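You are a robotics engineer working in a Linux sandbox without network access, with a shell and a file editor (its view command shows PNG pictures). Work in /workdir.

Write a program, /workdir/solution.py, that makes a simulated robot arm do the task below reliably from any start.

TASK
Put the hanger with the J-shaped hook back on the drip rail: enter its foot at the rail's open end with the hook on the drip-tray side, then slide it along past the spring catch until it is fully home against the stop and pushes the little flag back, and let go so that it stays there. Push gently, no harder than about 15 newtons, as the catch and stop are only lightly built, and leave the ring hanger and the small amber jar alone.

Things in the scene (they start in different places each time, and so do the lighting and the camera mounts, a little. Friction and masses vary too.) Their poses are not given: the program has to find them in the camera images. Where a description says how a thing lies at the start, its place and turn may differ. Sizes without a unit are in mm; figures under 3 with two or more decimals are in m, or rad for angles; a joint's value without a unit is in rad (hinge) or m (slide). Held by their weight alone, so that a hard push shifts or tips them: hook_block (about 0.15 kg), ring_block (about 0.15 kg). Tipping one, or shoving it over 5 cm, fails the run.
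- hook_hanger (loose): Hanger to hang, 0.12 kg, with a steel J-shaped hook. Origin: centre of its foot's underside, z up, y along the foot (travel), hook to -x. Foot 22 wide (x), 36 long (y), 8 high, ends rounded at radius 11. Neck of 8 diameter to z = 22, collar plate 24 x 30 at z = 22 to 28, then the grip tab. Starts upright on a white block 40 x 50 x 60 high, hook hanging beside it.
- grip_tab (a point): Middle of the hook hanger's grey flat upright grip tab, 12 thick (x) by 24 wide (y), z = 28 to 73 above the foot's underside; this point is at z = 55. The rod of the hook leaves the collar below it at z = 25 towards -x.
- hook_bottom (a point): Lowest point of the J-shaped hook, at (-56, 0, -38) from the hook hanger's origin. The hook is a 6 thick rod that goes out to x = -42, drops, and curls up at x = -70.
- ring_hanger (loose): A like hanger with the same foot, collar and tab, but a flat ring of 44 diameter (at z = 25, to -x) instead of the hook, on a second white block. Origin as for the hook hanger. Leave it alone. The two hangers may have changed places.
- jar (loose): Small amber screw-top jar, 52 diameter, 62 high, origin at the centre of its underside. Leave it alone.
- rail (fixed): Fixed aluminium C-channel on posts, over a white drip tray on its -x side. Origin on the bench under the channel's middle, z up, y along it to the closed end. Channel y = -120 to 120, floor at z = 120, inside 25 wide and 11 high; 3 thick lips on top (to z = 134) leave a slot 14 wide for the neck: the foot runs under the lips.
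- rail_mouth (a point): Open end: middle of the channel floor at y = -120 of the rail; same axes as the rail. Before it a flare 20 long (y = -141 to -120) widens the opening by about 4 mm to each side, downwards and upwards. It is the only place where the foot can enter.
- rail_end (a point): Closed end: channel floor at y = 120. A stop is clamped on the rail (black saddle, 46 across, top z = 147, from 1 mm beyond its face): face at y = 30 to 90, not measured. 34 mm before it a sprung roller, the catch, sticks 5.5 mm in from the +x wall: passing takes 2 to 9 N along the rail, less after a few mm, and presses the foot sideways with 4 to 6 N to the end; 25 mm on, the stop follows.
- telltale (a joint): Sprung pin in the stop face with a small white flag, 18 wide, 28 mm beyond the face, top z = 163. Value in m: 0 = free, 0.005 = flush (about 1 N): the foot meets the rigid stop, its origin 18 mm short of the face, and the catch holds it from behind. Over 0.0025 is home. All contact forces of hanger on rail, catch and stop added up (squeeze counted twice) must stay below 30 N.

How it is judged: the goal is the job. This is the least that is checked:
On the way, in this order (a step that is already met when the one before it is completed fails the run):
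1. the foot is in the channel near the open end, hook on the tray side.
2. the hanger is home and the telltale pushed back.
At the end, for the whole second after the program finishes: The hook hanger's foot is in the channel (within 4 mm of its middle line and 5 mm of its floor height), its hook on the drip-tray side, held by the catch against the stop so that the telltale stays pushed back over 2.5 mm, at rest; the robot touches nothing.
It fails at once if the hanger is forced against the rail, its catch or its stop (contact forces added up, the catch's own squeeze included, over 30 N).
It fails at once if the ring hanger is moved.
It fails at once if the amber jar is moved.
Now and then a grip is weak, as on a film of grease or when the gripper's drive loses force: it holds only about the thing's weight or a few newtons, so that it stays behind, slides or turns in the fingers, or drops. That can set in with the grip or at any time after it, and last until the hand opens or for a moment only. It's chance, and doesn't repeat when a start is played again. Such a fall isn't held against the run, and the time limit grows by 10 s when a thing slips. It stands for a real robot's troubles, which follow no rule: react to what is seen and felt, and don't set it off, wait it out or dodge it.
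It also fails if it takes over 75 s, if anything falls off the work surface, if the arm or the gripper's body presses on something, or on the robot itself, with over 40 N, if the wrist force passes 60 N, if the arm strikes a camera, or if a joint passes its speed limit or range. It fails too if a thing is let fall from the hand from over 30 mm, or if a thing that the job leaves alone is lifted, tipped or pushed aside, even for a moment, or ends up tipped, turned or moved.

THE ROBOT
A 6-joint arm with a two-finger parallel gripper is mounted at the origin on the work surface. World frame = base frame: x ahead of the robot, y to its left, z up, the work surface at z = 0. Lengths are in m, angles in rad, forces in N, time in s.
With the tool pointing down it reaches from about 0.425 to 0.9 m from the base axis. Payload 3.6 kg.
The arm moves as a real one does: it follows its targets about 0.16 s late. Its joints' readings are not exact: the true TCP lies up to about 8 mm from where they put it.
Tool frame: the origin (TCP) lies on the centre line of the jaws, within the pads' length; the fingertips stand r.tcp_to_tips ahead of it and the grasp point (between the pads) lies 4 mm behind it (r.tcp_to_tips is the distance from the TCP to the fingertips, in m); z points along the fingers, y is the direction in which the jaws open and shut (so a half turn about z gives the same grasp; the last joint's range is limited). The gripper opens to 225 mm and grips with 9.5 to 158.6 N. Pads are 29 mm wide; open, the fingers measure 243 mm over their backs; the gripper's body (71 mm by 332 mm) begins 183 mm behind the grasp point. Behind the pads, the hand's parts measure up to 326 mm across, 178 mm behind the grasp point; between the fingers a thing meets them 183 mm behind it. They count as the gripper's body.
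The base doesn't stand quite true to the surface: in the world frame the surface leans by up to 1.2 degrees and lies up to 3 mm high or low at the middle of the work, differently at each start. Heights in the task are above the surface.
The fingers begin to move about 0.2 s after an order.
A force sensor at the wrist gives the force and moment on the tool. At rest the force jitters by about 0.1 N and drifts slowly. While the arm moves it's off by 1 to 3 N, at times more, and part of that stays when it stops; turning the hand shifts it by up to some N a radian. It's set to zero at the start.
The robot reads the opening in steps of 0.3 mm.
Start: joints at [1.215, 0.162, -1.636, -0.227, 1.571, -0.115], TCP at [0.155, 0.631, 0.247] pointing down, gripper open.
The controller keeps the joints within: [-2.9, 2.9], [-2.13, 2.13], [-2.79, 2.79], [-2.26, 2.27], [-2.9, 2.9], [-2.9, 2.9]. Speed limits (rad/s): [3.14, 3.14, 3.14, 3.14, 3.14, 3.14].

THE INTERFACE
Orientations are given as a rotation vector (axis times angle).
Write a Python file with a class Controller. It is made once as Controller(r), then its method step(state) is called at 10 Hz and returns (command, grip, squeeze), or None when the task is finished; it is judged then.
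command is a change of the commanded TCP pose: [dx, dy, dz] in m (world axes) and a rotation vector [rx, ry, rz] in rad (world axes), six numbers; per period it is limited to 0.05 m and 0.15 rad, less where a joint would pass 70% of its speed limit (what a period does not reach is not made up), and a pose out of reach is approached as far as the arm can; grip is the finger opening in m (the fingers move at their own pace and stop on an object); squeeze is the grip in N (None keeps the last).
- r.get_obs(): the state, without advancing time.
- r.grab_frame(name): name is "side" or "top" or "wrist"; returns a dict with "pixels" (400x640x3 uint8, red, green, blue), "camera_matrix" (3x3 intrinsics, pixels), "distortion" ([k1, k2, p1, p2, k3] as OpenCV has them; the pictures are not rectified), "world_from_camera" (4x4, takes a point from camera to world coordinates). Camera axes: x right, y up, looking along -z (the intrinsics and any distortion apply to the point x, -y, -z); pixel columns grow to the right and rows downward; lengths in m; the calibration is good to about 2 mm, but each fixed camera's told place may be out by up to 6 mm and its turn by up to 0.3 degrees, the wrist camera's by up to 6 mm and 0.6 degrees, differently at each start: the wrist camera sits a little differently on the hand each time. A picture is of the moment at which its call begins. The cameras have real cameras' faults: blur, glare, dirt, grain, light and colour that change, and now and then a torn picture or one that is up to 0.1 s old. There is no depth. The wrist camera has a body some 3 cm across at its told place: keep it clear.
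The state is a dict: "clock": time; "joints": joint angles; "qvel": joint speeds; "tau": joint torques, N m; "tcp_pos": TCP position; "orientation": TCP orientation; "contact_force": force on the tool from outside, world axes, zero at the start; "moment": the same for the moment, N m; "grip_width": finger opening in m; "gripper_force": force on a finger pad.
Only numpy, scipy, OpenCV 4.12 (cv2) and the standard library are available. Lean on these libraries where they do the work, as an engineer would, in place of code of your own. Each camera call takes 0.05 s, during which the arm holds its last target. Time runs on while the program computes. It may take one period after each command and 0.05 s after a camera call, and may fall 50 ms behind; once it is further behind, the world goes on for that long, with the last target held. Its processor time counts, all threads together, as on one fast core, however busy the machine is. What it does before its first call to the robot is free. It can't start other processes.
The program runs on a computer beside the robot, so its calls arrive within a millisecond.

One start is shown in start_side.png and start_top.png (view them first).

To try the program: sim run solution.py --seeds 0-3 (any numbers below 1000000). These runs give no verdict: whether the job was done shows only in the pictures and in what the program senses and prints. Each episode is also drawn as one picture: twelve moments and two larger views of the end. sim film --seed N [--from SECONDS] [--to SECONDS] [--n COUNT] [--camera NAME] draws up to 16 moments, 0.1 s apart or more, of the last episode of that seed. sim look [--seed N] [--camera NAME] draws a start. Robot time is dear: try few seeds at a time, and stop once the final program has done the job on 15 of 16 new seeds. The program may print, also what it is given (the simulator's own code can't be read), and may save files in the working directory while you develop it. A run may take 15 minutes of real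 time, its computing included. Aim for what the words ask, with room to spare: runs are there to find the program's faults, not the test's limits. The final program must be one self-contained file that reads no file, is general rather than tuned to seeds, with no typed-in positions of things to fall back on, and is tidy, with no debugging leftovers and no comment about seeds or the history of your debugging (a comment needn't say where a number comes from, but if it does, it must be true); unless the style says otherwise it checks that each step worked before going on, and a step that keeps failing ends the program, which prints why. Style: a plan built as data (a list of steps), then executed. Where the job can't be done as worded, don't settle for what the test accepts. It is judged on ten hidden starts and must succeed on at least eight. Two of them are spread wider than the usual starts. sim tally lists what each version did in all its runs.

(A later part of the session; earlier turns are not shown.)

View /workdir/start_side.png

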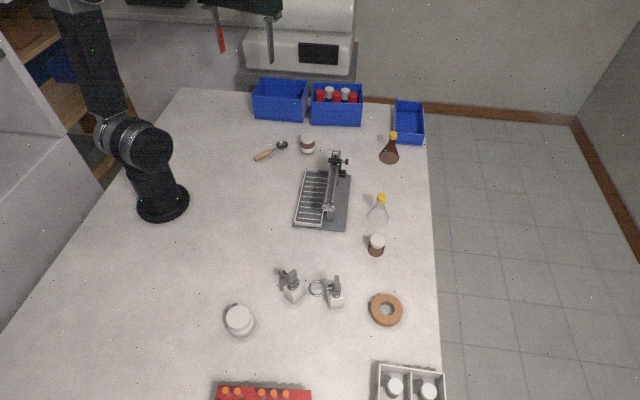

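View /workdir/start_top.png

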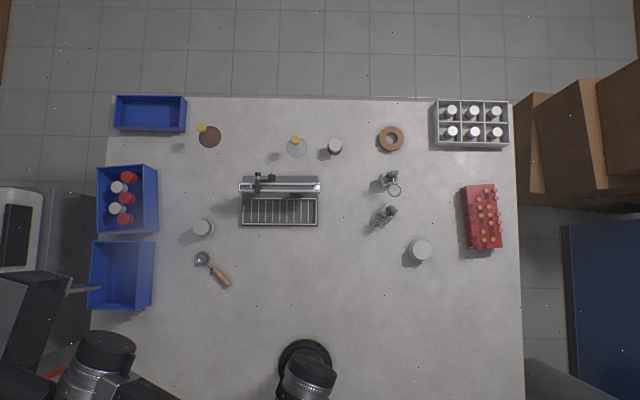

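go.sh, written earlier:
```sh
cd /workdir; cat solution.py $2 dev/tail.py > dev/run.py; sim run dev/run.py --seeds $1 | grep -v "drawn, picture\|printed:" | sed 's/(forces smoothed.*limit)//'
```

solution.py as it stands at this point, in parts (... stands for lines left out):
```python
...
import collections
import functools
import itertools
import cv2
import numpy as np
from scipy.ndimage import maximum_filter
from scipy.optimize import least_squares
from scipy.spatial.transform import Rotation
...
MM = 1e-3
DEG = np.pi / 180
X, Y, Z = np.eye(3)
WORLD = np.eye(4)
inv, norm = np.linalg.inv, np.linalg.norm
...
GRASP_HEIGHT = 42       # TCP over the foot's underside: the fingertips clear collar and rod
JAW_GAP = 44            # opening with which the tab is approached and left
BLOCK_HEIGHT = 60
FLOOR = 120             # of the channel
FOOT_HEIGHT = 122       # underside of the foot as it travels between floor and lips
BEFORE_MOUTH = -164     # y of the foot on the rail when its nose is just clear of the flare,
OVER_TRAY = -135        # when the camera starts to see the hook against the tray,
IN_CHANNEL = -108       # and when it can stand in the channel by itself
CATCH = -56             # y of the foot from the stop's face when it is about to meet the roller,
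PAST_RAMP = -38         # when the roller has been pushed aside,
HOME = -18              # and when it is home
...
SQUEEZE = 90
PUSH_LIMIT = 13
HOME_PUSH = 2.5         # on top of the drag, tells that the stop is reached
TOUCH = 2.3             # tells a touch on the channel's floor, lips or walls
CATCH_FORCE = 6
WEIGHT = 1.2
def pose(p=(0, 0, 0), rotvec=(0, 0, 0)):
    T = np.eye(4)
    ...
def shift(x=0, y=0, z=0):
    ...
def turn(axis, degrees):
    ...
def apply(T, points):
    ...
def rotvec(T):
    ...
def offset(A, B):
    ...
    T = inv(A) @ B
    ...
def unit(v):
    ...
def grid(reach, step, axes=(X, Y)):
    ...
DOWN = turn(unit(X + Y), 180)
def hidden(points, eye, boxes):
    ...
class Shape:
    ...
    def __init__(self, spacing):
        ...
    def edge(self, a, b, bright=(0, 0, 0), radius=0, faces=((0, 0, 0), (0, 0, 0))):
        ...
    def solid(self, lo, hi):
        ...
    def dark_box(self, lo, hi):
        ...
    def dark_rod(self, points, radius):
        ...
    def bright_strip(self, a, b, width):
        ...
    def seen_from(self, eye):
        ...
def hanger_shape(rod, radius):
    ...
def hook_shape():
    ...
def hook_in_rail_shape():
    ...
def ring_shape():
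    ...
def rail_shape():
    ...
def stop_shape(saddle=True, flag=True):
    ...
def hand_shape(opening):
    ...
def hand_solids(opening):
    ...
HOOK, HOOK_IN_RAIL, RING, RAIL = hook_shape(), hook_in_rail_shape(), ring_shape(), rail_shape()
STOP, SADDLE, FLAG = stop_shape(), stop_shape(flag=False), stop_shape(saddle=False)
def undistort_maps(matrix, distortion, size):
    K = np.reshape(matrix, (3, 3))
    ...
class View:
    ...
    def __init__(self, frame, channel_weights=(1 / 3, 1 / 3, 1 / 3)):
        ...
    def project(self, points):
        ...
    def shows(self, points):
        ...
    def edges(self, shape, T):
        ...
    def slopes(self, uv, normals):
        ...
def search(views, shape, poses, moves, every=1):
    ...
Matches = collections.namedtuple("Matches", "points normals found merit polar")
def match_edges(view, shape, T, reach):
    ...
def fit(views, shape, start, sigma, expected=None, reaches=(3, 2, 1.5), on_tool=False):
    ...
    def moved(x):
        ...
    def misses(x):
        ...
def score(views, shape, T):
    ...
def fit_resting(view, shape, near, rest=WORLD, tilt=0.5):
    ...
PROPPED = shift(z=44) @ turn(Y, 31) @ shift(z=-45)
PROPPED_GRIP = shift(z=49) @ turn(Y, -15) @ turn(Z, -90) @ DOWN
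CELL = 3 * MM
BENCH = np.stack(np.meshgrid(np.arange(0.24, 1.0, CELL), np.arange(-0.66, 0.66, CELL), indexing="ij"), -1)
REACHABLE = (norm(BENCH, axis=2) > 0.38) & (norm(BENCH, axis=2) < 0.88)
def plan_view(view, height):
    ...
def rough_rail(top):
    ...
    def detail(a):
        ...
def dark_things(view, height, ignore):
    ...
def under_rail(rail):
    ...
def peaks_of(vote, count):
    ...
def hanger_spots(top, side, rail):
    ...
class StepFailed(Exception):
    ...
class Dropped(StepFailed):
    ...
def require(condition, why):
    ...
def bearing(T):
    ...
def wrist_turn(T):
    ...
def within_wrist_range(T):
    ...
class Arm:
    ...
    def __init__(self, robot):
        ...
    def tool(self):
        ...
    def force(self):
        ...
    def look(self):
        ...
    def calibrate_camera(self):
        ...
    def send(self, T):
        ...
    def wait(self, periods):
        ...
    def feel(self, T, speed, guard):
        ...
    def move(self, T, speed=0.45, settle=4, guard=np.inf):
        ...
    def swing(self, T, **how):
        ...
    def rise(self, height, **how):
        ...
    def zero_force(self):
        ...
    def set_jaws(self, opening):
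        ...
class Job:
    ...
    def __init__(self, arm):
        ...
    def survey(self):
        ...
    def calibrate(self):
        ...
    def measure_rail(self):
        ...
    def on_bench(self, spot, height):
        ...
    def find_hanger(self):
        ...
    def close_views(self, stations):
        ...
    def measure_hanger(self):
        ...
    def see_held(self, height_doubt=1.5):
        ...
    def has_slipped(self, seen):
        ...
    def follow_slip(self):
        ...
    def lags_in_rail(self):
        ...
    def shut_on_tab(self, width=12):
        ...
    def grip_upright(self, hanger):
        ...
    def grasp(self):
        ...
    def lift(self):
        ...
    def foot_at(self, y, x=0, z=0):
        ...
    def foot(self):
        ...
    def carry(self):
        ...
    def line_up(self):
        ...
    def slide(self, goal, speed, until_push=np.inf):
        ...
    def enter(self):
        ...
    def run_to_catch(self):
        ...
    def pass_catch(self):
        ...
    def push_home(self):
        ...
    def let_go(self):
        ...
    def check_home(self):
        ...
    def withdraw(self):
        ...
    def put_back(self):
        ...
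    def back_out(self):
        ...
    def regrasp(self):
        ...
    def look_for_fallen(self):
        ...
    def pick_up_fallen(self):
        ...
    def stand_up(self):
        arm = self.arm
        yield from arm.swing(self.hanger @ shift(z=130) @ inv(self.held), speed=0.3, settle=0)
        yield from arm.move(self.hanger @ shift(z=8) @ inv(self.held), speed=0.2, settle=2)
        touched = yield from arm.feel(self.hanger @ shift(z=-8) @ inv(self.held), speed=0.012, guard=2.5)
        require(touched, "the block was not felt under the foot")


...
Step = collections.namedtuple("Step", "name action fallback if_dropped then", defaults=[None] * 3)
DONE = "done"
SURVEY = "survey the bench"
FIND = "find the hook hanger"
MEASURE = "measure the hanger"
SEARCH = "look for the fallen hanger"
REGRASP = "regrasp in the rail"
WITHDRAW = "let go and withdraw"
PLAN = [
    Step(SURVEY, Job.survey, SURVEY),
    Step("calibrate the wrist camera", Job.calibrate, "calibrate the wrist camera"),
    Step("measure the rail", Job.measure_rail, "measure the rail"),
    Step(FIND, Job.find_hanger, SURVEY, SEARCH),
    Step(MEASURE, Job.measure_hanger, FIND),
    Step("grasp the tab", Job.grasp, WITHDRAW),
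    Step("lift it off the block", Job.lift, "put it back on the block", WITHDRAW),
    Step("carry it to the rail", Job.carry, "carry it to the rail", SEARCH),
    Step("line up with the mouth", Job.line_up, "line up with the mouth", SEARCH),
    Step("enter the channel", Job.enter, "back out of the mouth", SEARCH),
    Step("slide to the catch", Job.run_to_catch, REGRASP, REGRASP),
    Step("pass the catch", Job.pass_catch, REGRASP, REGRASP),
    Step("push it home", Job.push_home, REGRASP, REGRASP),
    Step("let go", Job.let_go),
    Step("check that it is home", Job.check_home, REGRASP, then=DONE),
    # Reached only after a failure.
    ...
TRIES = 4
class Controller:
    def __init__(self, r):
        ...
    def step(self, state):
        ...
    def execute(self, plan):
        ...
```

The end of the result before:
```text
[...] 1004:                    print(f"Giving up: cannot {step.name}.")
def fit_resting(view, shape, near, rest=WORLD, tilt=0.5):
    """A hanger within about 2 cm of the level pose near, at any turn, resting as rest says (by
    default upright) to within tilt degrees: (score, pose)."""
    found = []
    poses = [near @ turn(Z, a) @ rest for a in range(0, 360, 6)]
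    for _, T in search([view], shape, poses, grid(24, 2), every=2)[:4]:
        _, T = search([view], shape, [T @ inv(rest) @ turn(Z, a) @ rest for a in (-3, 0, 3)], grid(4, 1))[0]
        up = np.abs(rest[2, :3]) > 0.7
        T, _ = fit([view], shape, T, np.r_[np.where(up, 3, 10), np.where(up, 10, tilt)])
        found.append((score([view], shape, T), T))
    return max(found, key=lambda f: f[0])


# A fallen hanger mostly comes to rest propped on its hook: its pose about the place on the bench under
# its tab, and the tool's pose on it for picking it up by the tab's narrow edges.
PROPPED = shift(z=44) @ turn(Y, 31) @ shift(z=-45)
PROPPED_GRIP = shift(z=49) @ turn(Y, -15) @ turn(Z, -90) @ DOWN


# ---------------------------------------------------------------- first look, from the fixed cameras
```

```bash
cd /workdir && sed -i 's/shift(z=8) @ inv(self.held), speed=0.2/shift(z=10) @ inv(self.held), speed=0.2/' solution.py && cat > dev/nofind.py <<'E'
_find=Job.find_hanger
def find(self):
    yield from _find(self)
    if not hasattr(self,'nf'):
        self.nf=1;self.candidates=[];raise StepFailed('staged')
PLAN=[s._replace(action=find) if s.action is _find else s for s in PLAN]
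E
bash dev/go.sh 1,3 dev/drop.py | cut -c1-600 | sed 's/array//g'; bash dev/go.sh 21 dev/nofind.py | cut -c1-600 | sed 's/array//g'; sim tally | tail -3
```

```text
seed 1: ran (63.88 s, 2.52 s of it while the program computed)
  peaks : {'wrist_N': 9.15, 'joint_speed': 0.4}
    16.0 s, carry it to the rail: the hanger has left the fingers.
    The hanger is home: the flag stands 5.0 mm back.
    ID 81978 | max|F| (([-5.67, -5.82, -0.43]), ([0.45, 0.58, 1.15]), ([0., 0., 0.])) | survey@0.0 calibr@0.4 measur@2.8 find t@3.1 measur@6.9 grasp @9.6 lift i@11.8 carry @12.7 look f@16.0 pick i@17.6 stand @27.5 let go@31.9 measur@33.7 grasp @37.5 lift i@39.8 carry @40.6 line u@44.6 enter @45.8 slide @49.8 pass t@52.8 push i@57.5 let go@60.0 check @62.3
seed 3: ran (68.32 s, 3.22 s of it while the program computed)
  peaks : {'wrist_N': 8.13, 'joint_speed': 0.4}
    19.2 s, carry it to the rail: the hanger has left the fingers.
    42.7 s, lift it off the block: the hanger slid in the fingers.
    The hanger is home: the flag stands 5.3 mm back.
    ID 43403 | max|F| (([-6.  , -5.45, -0.36]), ([0.35, 0.44, 1.04]), ([0., 0., 0.])) | survey@0.0 calibr@0.6 measur@3.1 find t@3.4 measur@9.1 grasp @13.3 lift i@15.6 carry @16.4 look f@19.2 pick i@20.8 stand @29.9 let go@33.8 measur@35.6 grasp @39.4 lift i@41.8 put it@42.7 grasp @44.1 lift i@45.7 carry @46.6 line u@50.3 enter @51.5 slide @54.9 pass t@57.9 push i@61.3 let go@64.4 check @66.7
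2 run
seed 21: ran (41.92 s, 1.62 s of it while the program computed)
  peaks : {'wrist_N': 7.96, 'joint_speed': 0.35}
    4.9 s, find the hook hanger: staged.
    The hanger is home: the flag stands 5.0 mm back.
    ID 33681 | max|F| (([-5.92, -5.19, -0.78]), ([0.38, 0.59, 1.43]), ([0., 0., 0.])) | survey@0.0 calibr@0.4 measur@2.9 find t@3.2 survey@4.9 calibr@9.3 measur@11.8 find t@12.0 measur@13.8 grasp @16.5 lift i@18.7 carry @19.6 line u@23.1 enter @24.2 slide @28.0 pass t@31.6 push i@35.4 let go@38.0 check @40.3
1 run
version 13, dev/run.py: 2 runs, on seeds 1,3; peak wrist force 9 N, highest fall 135 mm, largest shift of a thing to be left alone 0 mm
version 14, dev/run.py: 1 runs, on seeds 21; peak wrist force 8 N, highest fall 0 mm, largest shift of a thing to be left alone 0 mm
The program as it stands hasn't run.
```

```bash
cd /workdir && sed -n '/^class Job/,/def measure_rail/p;/# ---- after trouble/,$p' solution.py; python3 - <<'E'
import re,collections
s=open('/workdir/solution.py').read()
c=collections.Counter(re.findall(r'[A-Za-z_]\w*',s))
names=set(re.findall(r'def (\w+)',s))|set(re.findall(r'\b([A-Z_]{2,})\b',s))|set(re.findall(r'self\.(\w+)',s))
print([n for n in names if c[n]<2])
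E
```

```text
class Job:
    """What is known about the scene, and the actions that the plan's steps call."""

    def __init__(self, arm):
        self.arm = arm
        self.rail = None        # pose of the rail
        self.face = None        # y of the stop's face on the rail, mm
        self.spots = []         # places that may hold a hanger
        self.candidates = []    # (score, pose) of what looked like the hook hanger
        self.hanger = None      # pose of the hook hanger where it was last seen standing free
        self.held = None        # pose of the hook hanger in the tool frame
        self.fallen = None      # its pose if it lies on the bench
        self.along = None       # y on the rail to which the foot has been sent
        self.line = None        # where the channel's middle has been felt to be
        self.bias = None        # added to the command against the joints' friction
        self.slips = 0          # pictures in a row in which the hanger lagged
        self.doubt = 0          # mm by which the foot's place along the rail may be out

    # ---- finding things

    def survey(self):
        if self.arm.target is not self.arm.parked:  # a second try: clear the cameras' view first
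            self.arm.opening = self.arm.wide_open
            yield from self.arm.swing(self.arm.parked)
        top, side = (View(self.arm.robot.grab_frame(name)) for name in ("top", "side"))
        match, self.rail = rough_rail(top)
        self.spots = hanger_spots(top, side, self.rail)
        yield from self.arm.wait(1)
        require(match > 0.3, "no rail in the top picture")
        require(self.spots, "no hanger in the fixed cameras' pictures")

    def calibrate(self):
        yield from self.arm.move(self.rail @ shift(0, -25, 250) @ DOWN)
        require(self.arm.calibrate_camera() > 0.5, "the pads cannot be made out in the wrist picture")

    def measure_rail(self):
    # ---- after trouble

    def withdraw(self):
        """Let go of whatever is held and draw back along the fingers; the hanger is to be measured afresh."""
        yield from self.arm.set_jaws(JAW_GAP)
        yield from self.arm.move(self.arm.target @ shift(z=-55), speed=0.2, settle=0)
        yield from self.arm.rise(0.22, settle=0)
        self.spots, self.candidates = [self.hanger[:2, 3]], []

    def put_back(self):
        """Lower the hanger until it stands on its block, and open the hand to take it afresh."""
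        yield from self.arm.feel(self.hanger @ inv(self.held), speed=0.015, guard=3)
        yield from self.arm.set_jaws(JAW_GAP)

    def back_out(self):
        retreat = (BEFORE_MOUTH - 3 - self.foot()[1]) * MM * self.rail[:3, 1]
        yield from self.arm.move(pose(retreat) @ self.arm.tool, speed=0.05)

    def regrasp(self):
        """In the channel the hanger stands by itself: let go, see where it is, and take it again."""
        arm, y = self.arm, min(self.along, self.face + HOME)
        behind = 22 if arm.carrying else 50
        yield from arm.set_jaws(JAW_GAP)
        views = [arm.look() for _ in range(2)]
        places = [self.rail @ shift(self.line[0] + x, y + dy, FLOOR) for x in (-1.5, 0) for dy in range(3, -behind, -5)]
        _, T = search(views, HOOK_IN_RAIL, places, grid(2.5, 0.5, [self.rail[:3, 1]]))[0]
        standing = self.rail @ shift(self.line[0], min(offset(self.rail, T)[1], self.face + HOME), FLOOR)
        grip = standing @ shift(z=GRASP_HEIGHT) @ DOWN
        if self.foot()[2] > 30:
            yield from arm.move(grip @ shift(z=-45), speed=0.2, settle=0)
        yield from arm.move(grip, speed=0.1, guard=6, settle=2)
        yield from arm.zero_force()
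        yield from self.grip_upright(standing)
        arm.force_zero = arm.force_zero - WEIGHT * Z
        _, self.along, on_floor = self.foot()
        self.line[2], self.bias, self.slips, self.doubt = on_floor + 1.2, np.zeros(3), 0, 6

    def look_for_fallen(self):
        """Look down on where the hanger was lost. It may still stand on its block."""
        arm, spot = self.arm, self.arm.lost_at
        yield from arm.rise(0.25, settle=0)
        arm.opening = arm.wide_open
        yield from arm.swing(pose([*(spot - (0, 0.06)), 0.27]) @ DOWN, settle=8)
        view = arm.look()
        self.spots, self.candidates = [self.hanger[:2, 3]], []
        standing, _ = fit_resting(view, HOOK, self.on_bench(self.spots[0], BLOCK_HEIGHT))
        require(standing < 0.3, "it is still on its block")
        shown = view.shows(np.dstack([BENCH, 0 * REACHABLE]).reshape(-1, 3)).reshape(REACHABLE.shape)
        ignore = ~shown | under_rail(self.rail) | (norm(BENCH - spot, axis=2) > 0.25)
        best = 0
        for place in peaks_of(dark_things(view, 0.025, ignore), 6):
            match, T = fit_resting(view, HOOK, self.on_bench(place, 0), PROPPED, tilt=4)
            if match > best:
                best, self.fallen = match, T
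            if best > 0.35:
                break
        require(best > 0.25, "no hanger lies propped on its hook on the open bench near where it was lost")

    def pick_up_fallen(self):
        arm = self.arm
        grip = min((PROPPED_GRIP, PROPPED_GRIP @ turn(Z, 180)),
                   key=lambda grip: max(abs(wrist_turn(T @ grip)) for T in (self.fallen, self.hanger)))
        above = pose((0.155 - (self.fallen @ grip)[2, 3]) * Z) @ self.fallen @ grip
        views = yield from self.close_views([pose(0.03 * Z) @ above @ shift(-70, 50, 0), above])
        _, T = search(views, HOOK, [self.fallen], grid(9, 1.5, (X, Y, Z)))[0]
        T, _ = fit(views, HOOK, T, (10, 10, 10, 4, 4, 4), reaches=(4, 3, 2, 2, 1.5))
        require(score(views, HOOK, T) > 0.25, "the fallen hanger cannot be made out from close by")
        yield from arm.move(pose(0.008 * Z) @ T @ grip, speed=0.06, guard=3, settle=0)
        yield from arm.feel(T @ grip, speed=0.02, guard=3)
        yield from self.shut_on_tab(width=24)
        self.held = inv(arm.tool) @ T
        yield from arm.rise(0.22, speed=0.3, settle=0)

    def stand_up(self):
        arm = self.arm
        yield from arm.swing(self.hanger @ shift(z=130) @ inv(self.held), speed=0.3, settle=0)
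        yield from arm.move(self.hanger @ shift(z=10) @ inv(self.held), speed=0.2, settle=2)
        touched = yield from arm.feel(self.hanger @ shift(z=-8) @ inv(self.held), speed=0.012, guard=2.5)
        require(touched, "the block was not felt under the foot")


# A step that works is followed by the next in the list, or by the one named in `then`. One that
# fails is followed by `fallback`, or by `if_dropped` if the hanger has left the fingers.
Step = collections.namedtuple("Step", "name action fallback if_dropped then", defaults=[None] * 3)
DONE = "done"
SURVEY = "survey the bench"
FIND = "find the hook hanger"
MEASURE = "measure the hanger"
SEARCH = "look for the fallen hanger"
REGRASP = "regrasp in the rail"
WITHDRAW = "let go and withdraw"

PLAN = [
    Step(SURVEY, Job.survey, SURVEY),
    Step("calibrate the wrist camera", Job.calibrate, "calibrate the wrist camera"),
    Step("measure the rail", Job.measure_rail, "measure the rail"),
    Step(FIND, Job.find_hanger, SURVEY, SEARCH),
    Step(MEASURE, Job.measure_hanger, FIND),
    Step("grasp the tab", Job.grasp, WITHDRAW),
    Step("lift it off the block", Job.lift, "put it back on the block", WITHDRAW),
    Step("carry it to the rail", Job.carry, "carry it to the rail", SEARCH),
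    Step("line up with the mouth", Job.line_up, "line up with the mouth", SEARCH),
    Step("enter the channel", Job.enter, "back out of the mouth", SEARCH),
    Step("slide to the catch", Job.run_to_catch, REGRASP, REGRASP),
    Step("pass the catch", Job.pass_catch, REGRASP, REGRASP),
    Step("push it home", Job.push_home, REGRASP, REGRASP),
    Step("let go", Job.let_go),
    Step("check that it is home", Job.check_home, REGRASP, then=DONE),
    # Reached only after a failure.
    Step("put it back on the block", Job.put_back, if_dropped=WITHDRAW, then="grasp the tab"),
    Step("back out of the mouth", Job.back_out, if_dropped=SEARCH, then="line up with the mouth"),
    Step(REGRASP, Job.regrasp, REGRASP, then="slide to the catch"),
    Step(SEARCH, Job.look_for_fallen, FIND),
    Step("pick it up from the bench", Job.pick_up_fallen, SEARCH, SEARCH),
    Step("stand it on its block", Job.stand_up, WITHDRAW, SEARCH),
    Step(WITHDRAW, Job.withdraw, then=MEASURE),
]
TRIES = 4


class Controller:
    def __init__(self, r):
        self.arm = Arm(r)
        self.job = Job(self.arm)
        self.commands = self.execute(PLAN)

    def step(self, state):
        self.arm.state = state
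        return next(self.commands, None)

    def execute(self, plan):
        names = [step.name for step in plan]
        failures = collections.Counter()
        name = names[0]
        while name != DONE:
            step = plan[names.index(name)]
            try:
                yield from step.action(self.job)
                name = step.then or names[names.index(name) + 1]
            except StepFailed as failure:
                print(f"{self.arm.state['clock']:.1f} s, {step.name}: {failure}.")
                failures[step.name] += 1
                name = step.if_dropped if isinstance(failure, Dropped) else step.fallback
                if name is None or failures[step.name] >= TRIES:
                    print(f"Giving up: cannot {step.name}.")
                    return
['INTER_CUBIC', 'TM_CCOEFF_NORMED', 'MORPH_BLACKHAT']
```

```bash
cd /workdir && sim run solution.py --seeds 100-103 | cut -c1-250
```

```text
seed 100: ran (34.66 s, 0.91 s of it while the program computed)
  peaks (forces smoothed over 0.04 s; joint_speed as a share of its limit): {'wrist_N': 8.43, 'joint_speed': 0.28}
  printed:
    The hanger is home: the flag stands 5.3 mm back.
seed 101: ran (33.2 s, 1.05 s of it while the program computed)
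  peaks (forces smoothed over 0.04 s; joint_speed as a share of its limit): {'wrist_N': 8.95, 'joint_speed': 0.36}
  printed:
    The hanger is home: the flag stands 5.0 mm back.
seed 102: ran (34.38 s, 1.68 s of it while the program computed)
  peaks (forces smoothed over 0.04 s; joint_speed as a share of its limit): {'wrist_N': 8.83, 'joint_speed': 0.34}
  printed:
    The hanger is home: the flag stands 4.7 mm back.
seed 103: ran (34.28 s, 1.07 s of it while the program computed)
  peaks (forces smoothed over 0.04 s; joint_speed as a share of its limit): {'wrist_N': 8.77, 'joint_speed': 0.39}
  printed:
    The hanger is home: the flag stands 5.0 mm back.
seed 100 drawn, picture: /workdir/pics/film_86_100.png
seed 101 drawn, picture: /workdir/pics/film_86_101.png
seed 102 drawn, picture: /workdir/pics/film_86_102.png
seed 103 drawn, picture: /workdir/pics/film_86_103.png
4 run
```

View /workdir/pics/film_86_102.png

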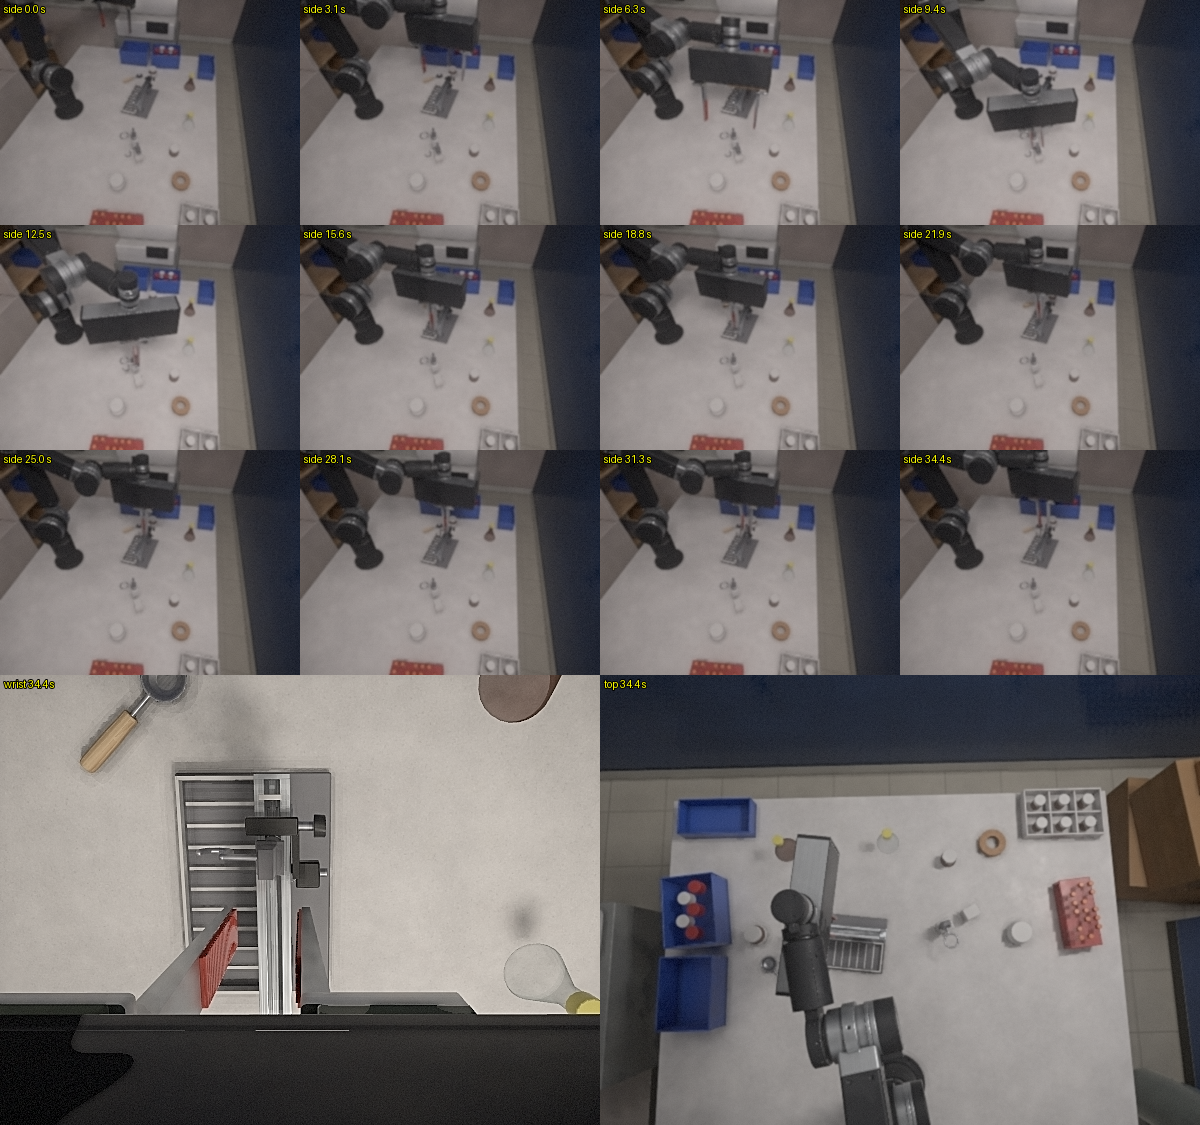

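```bash
cd /workdir && sim run solution.py --seeds 104-109 | grep -v "printed:" | sed 's/(forces smoothed.*limit)//' | cut -c1-250
```

```text
seed 104: ran (32.03 s, 0.93 s of it while the program computed)
  peaks : {'wrist_N': 8.49, 'joint_speed': 0.28}
    The hanger is home: the flag stands 4.5 mm back.
seed 105: ran (35.12 s, 1.22 s of it while the program computed)
  peaks : {'wrist_N': 8.59, 'joint_speed': 0.31}
    The hanger is home: the flag stands 5.0 mm back.
seed 106: ran (38.6 s, 1.4 s of it while the program computed)
  peaks : {'wrist_N': 18.6, 'joint_speed': 0.38}
    26.7 s, pass the catch: the hanger slid in the fingers.
    31.0 s, pass the catch: the hanger slid in the fingers.
    34.2 s, pass the catch: the foot is stuck.
    37.2 s, pass the catch: the foot is stuck.
    Giving up: cannot pass the catch.
seed 107: ran (34.23 s, 1.28 s of it while the program computed)
  peaks : {'wrist_N': 7.82, 'joint_speed': 0.35}
    The hanger is home: the flag stands 5.2 mm back.
seed 108: ran (32.31 s, 1.36 s of it while the program computed)
  peaks : {'wrist_N': 9.12, 'joint_speed': 0.32}
    The hanger is home: the flag stands 5.0 mm back.
seed 109: ran (34.38 s, 0.78 s of it while the program computed)
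  peaks : {'wrist_N': 9.03, 'joint_speed': 0.31}
    The hanger is home: the flag stands 4.3 mm back.
seed 104 drawn, picture: /workdir/pics/film_92_104.png
seed 105 drawn, picture: /workdir/pics/film_92_105.png
seed 106 drawn, picture: /workdir/pics/film_92_106.png
seed 107 drawn, picture: /workdir/pics/film_92_107.png
seed 108 drawn, picture: /workdir/pics/film_92_108.png
seed 109 drawn, picture: /workdir/pics/film_92_109.png
6 run
```

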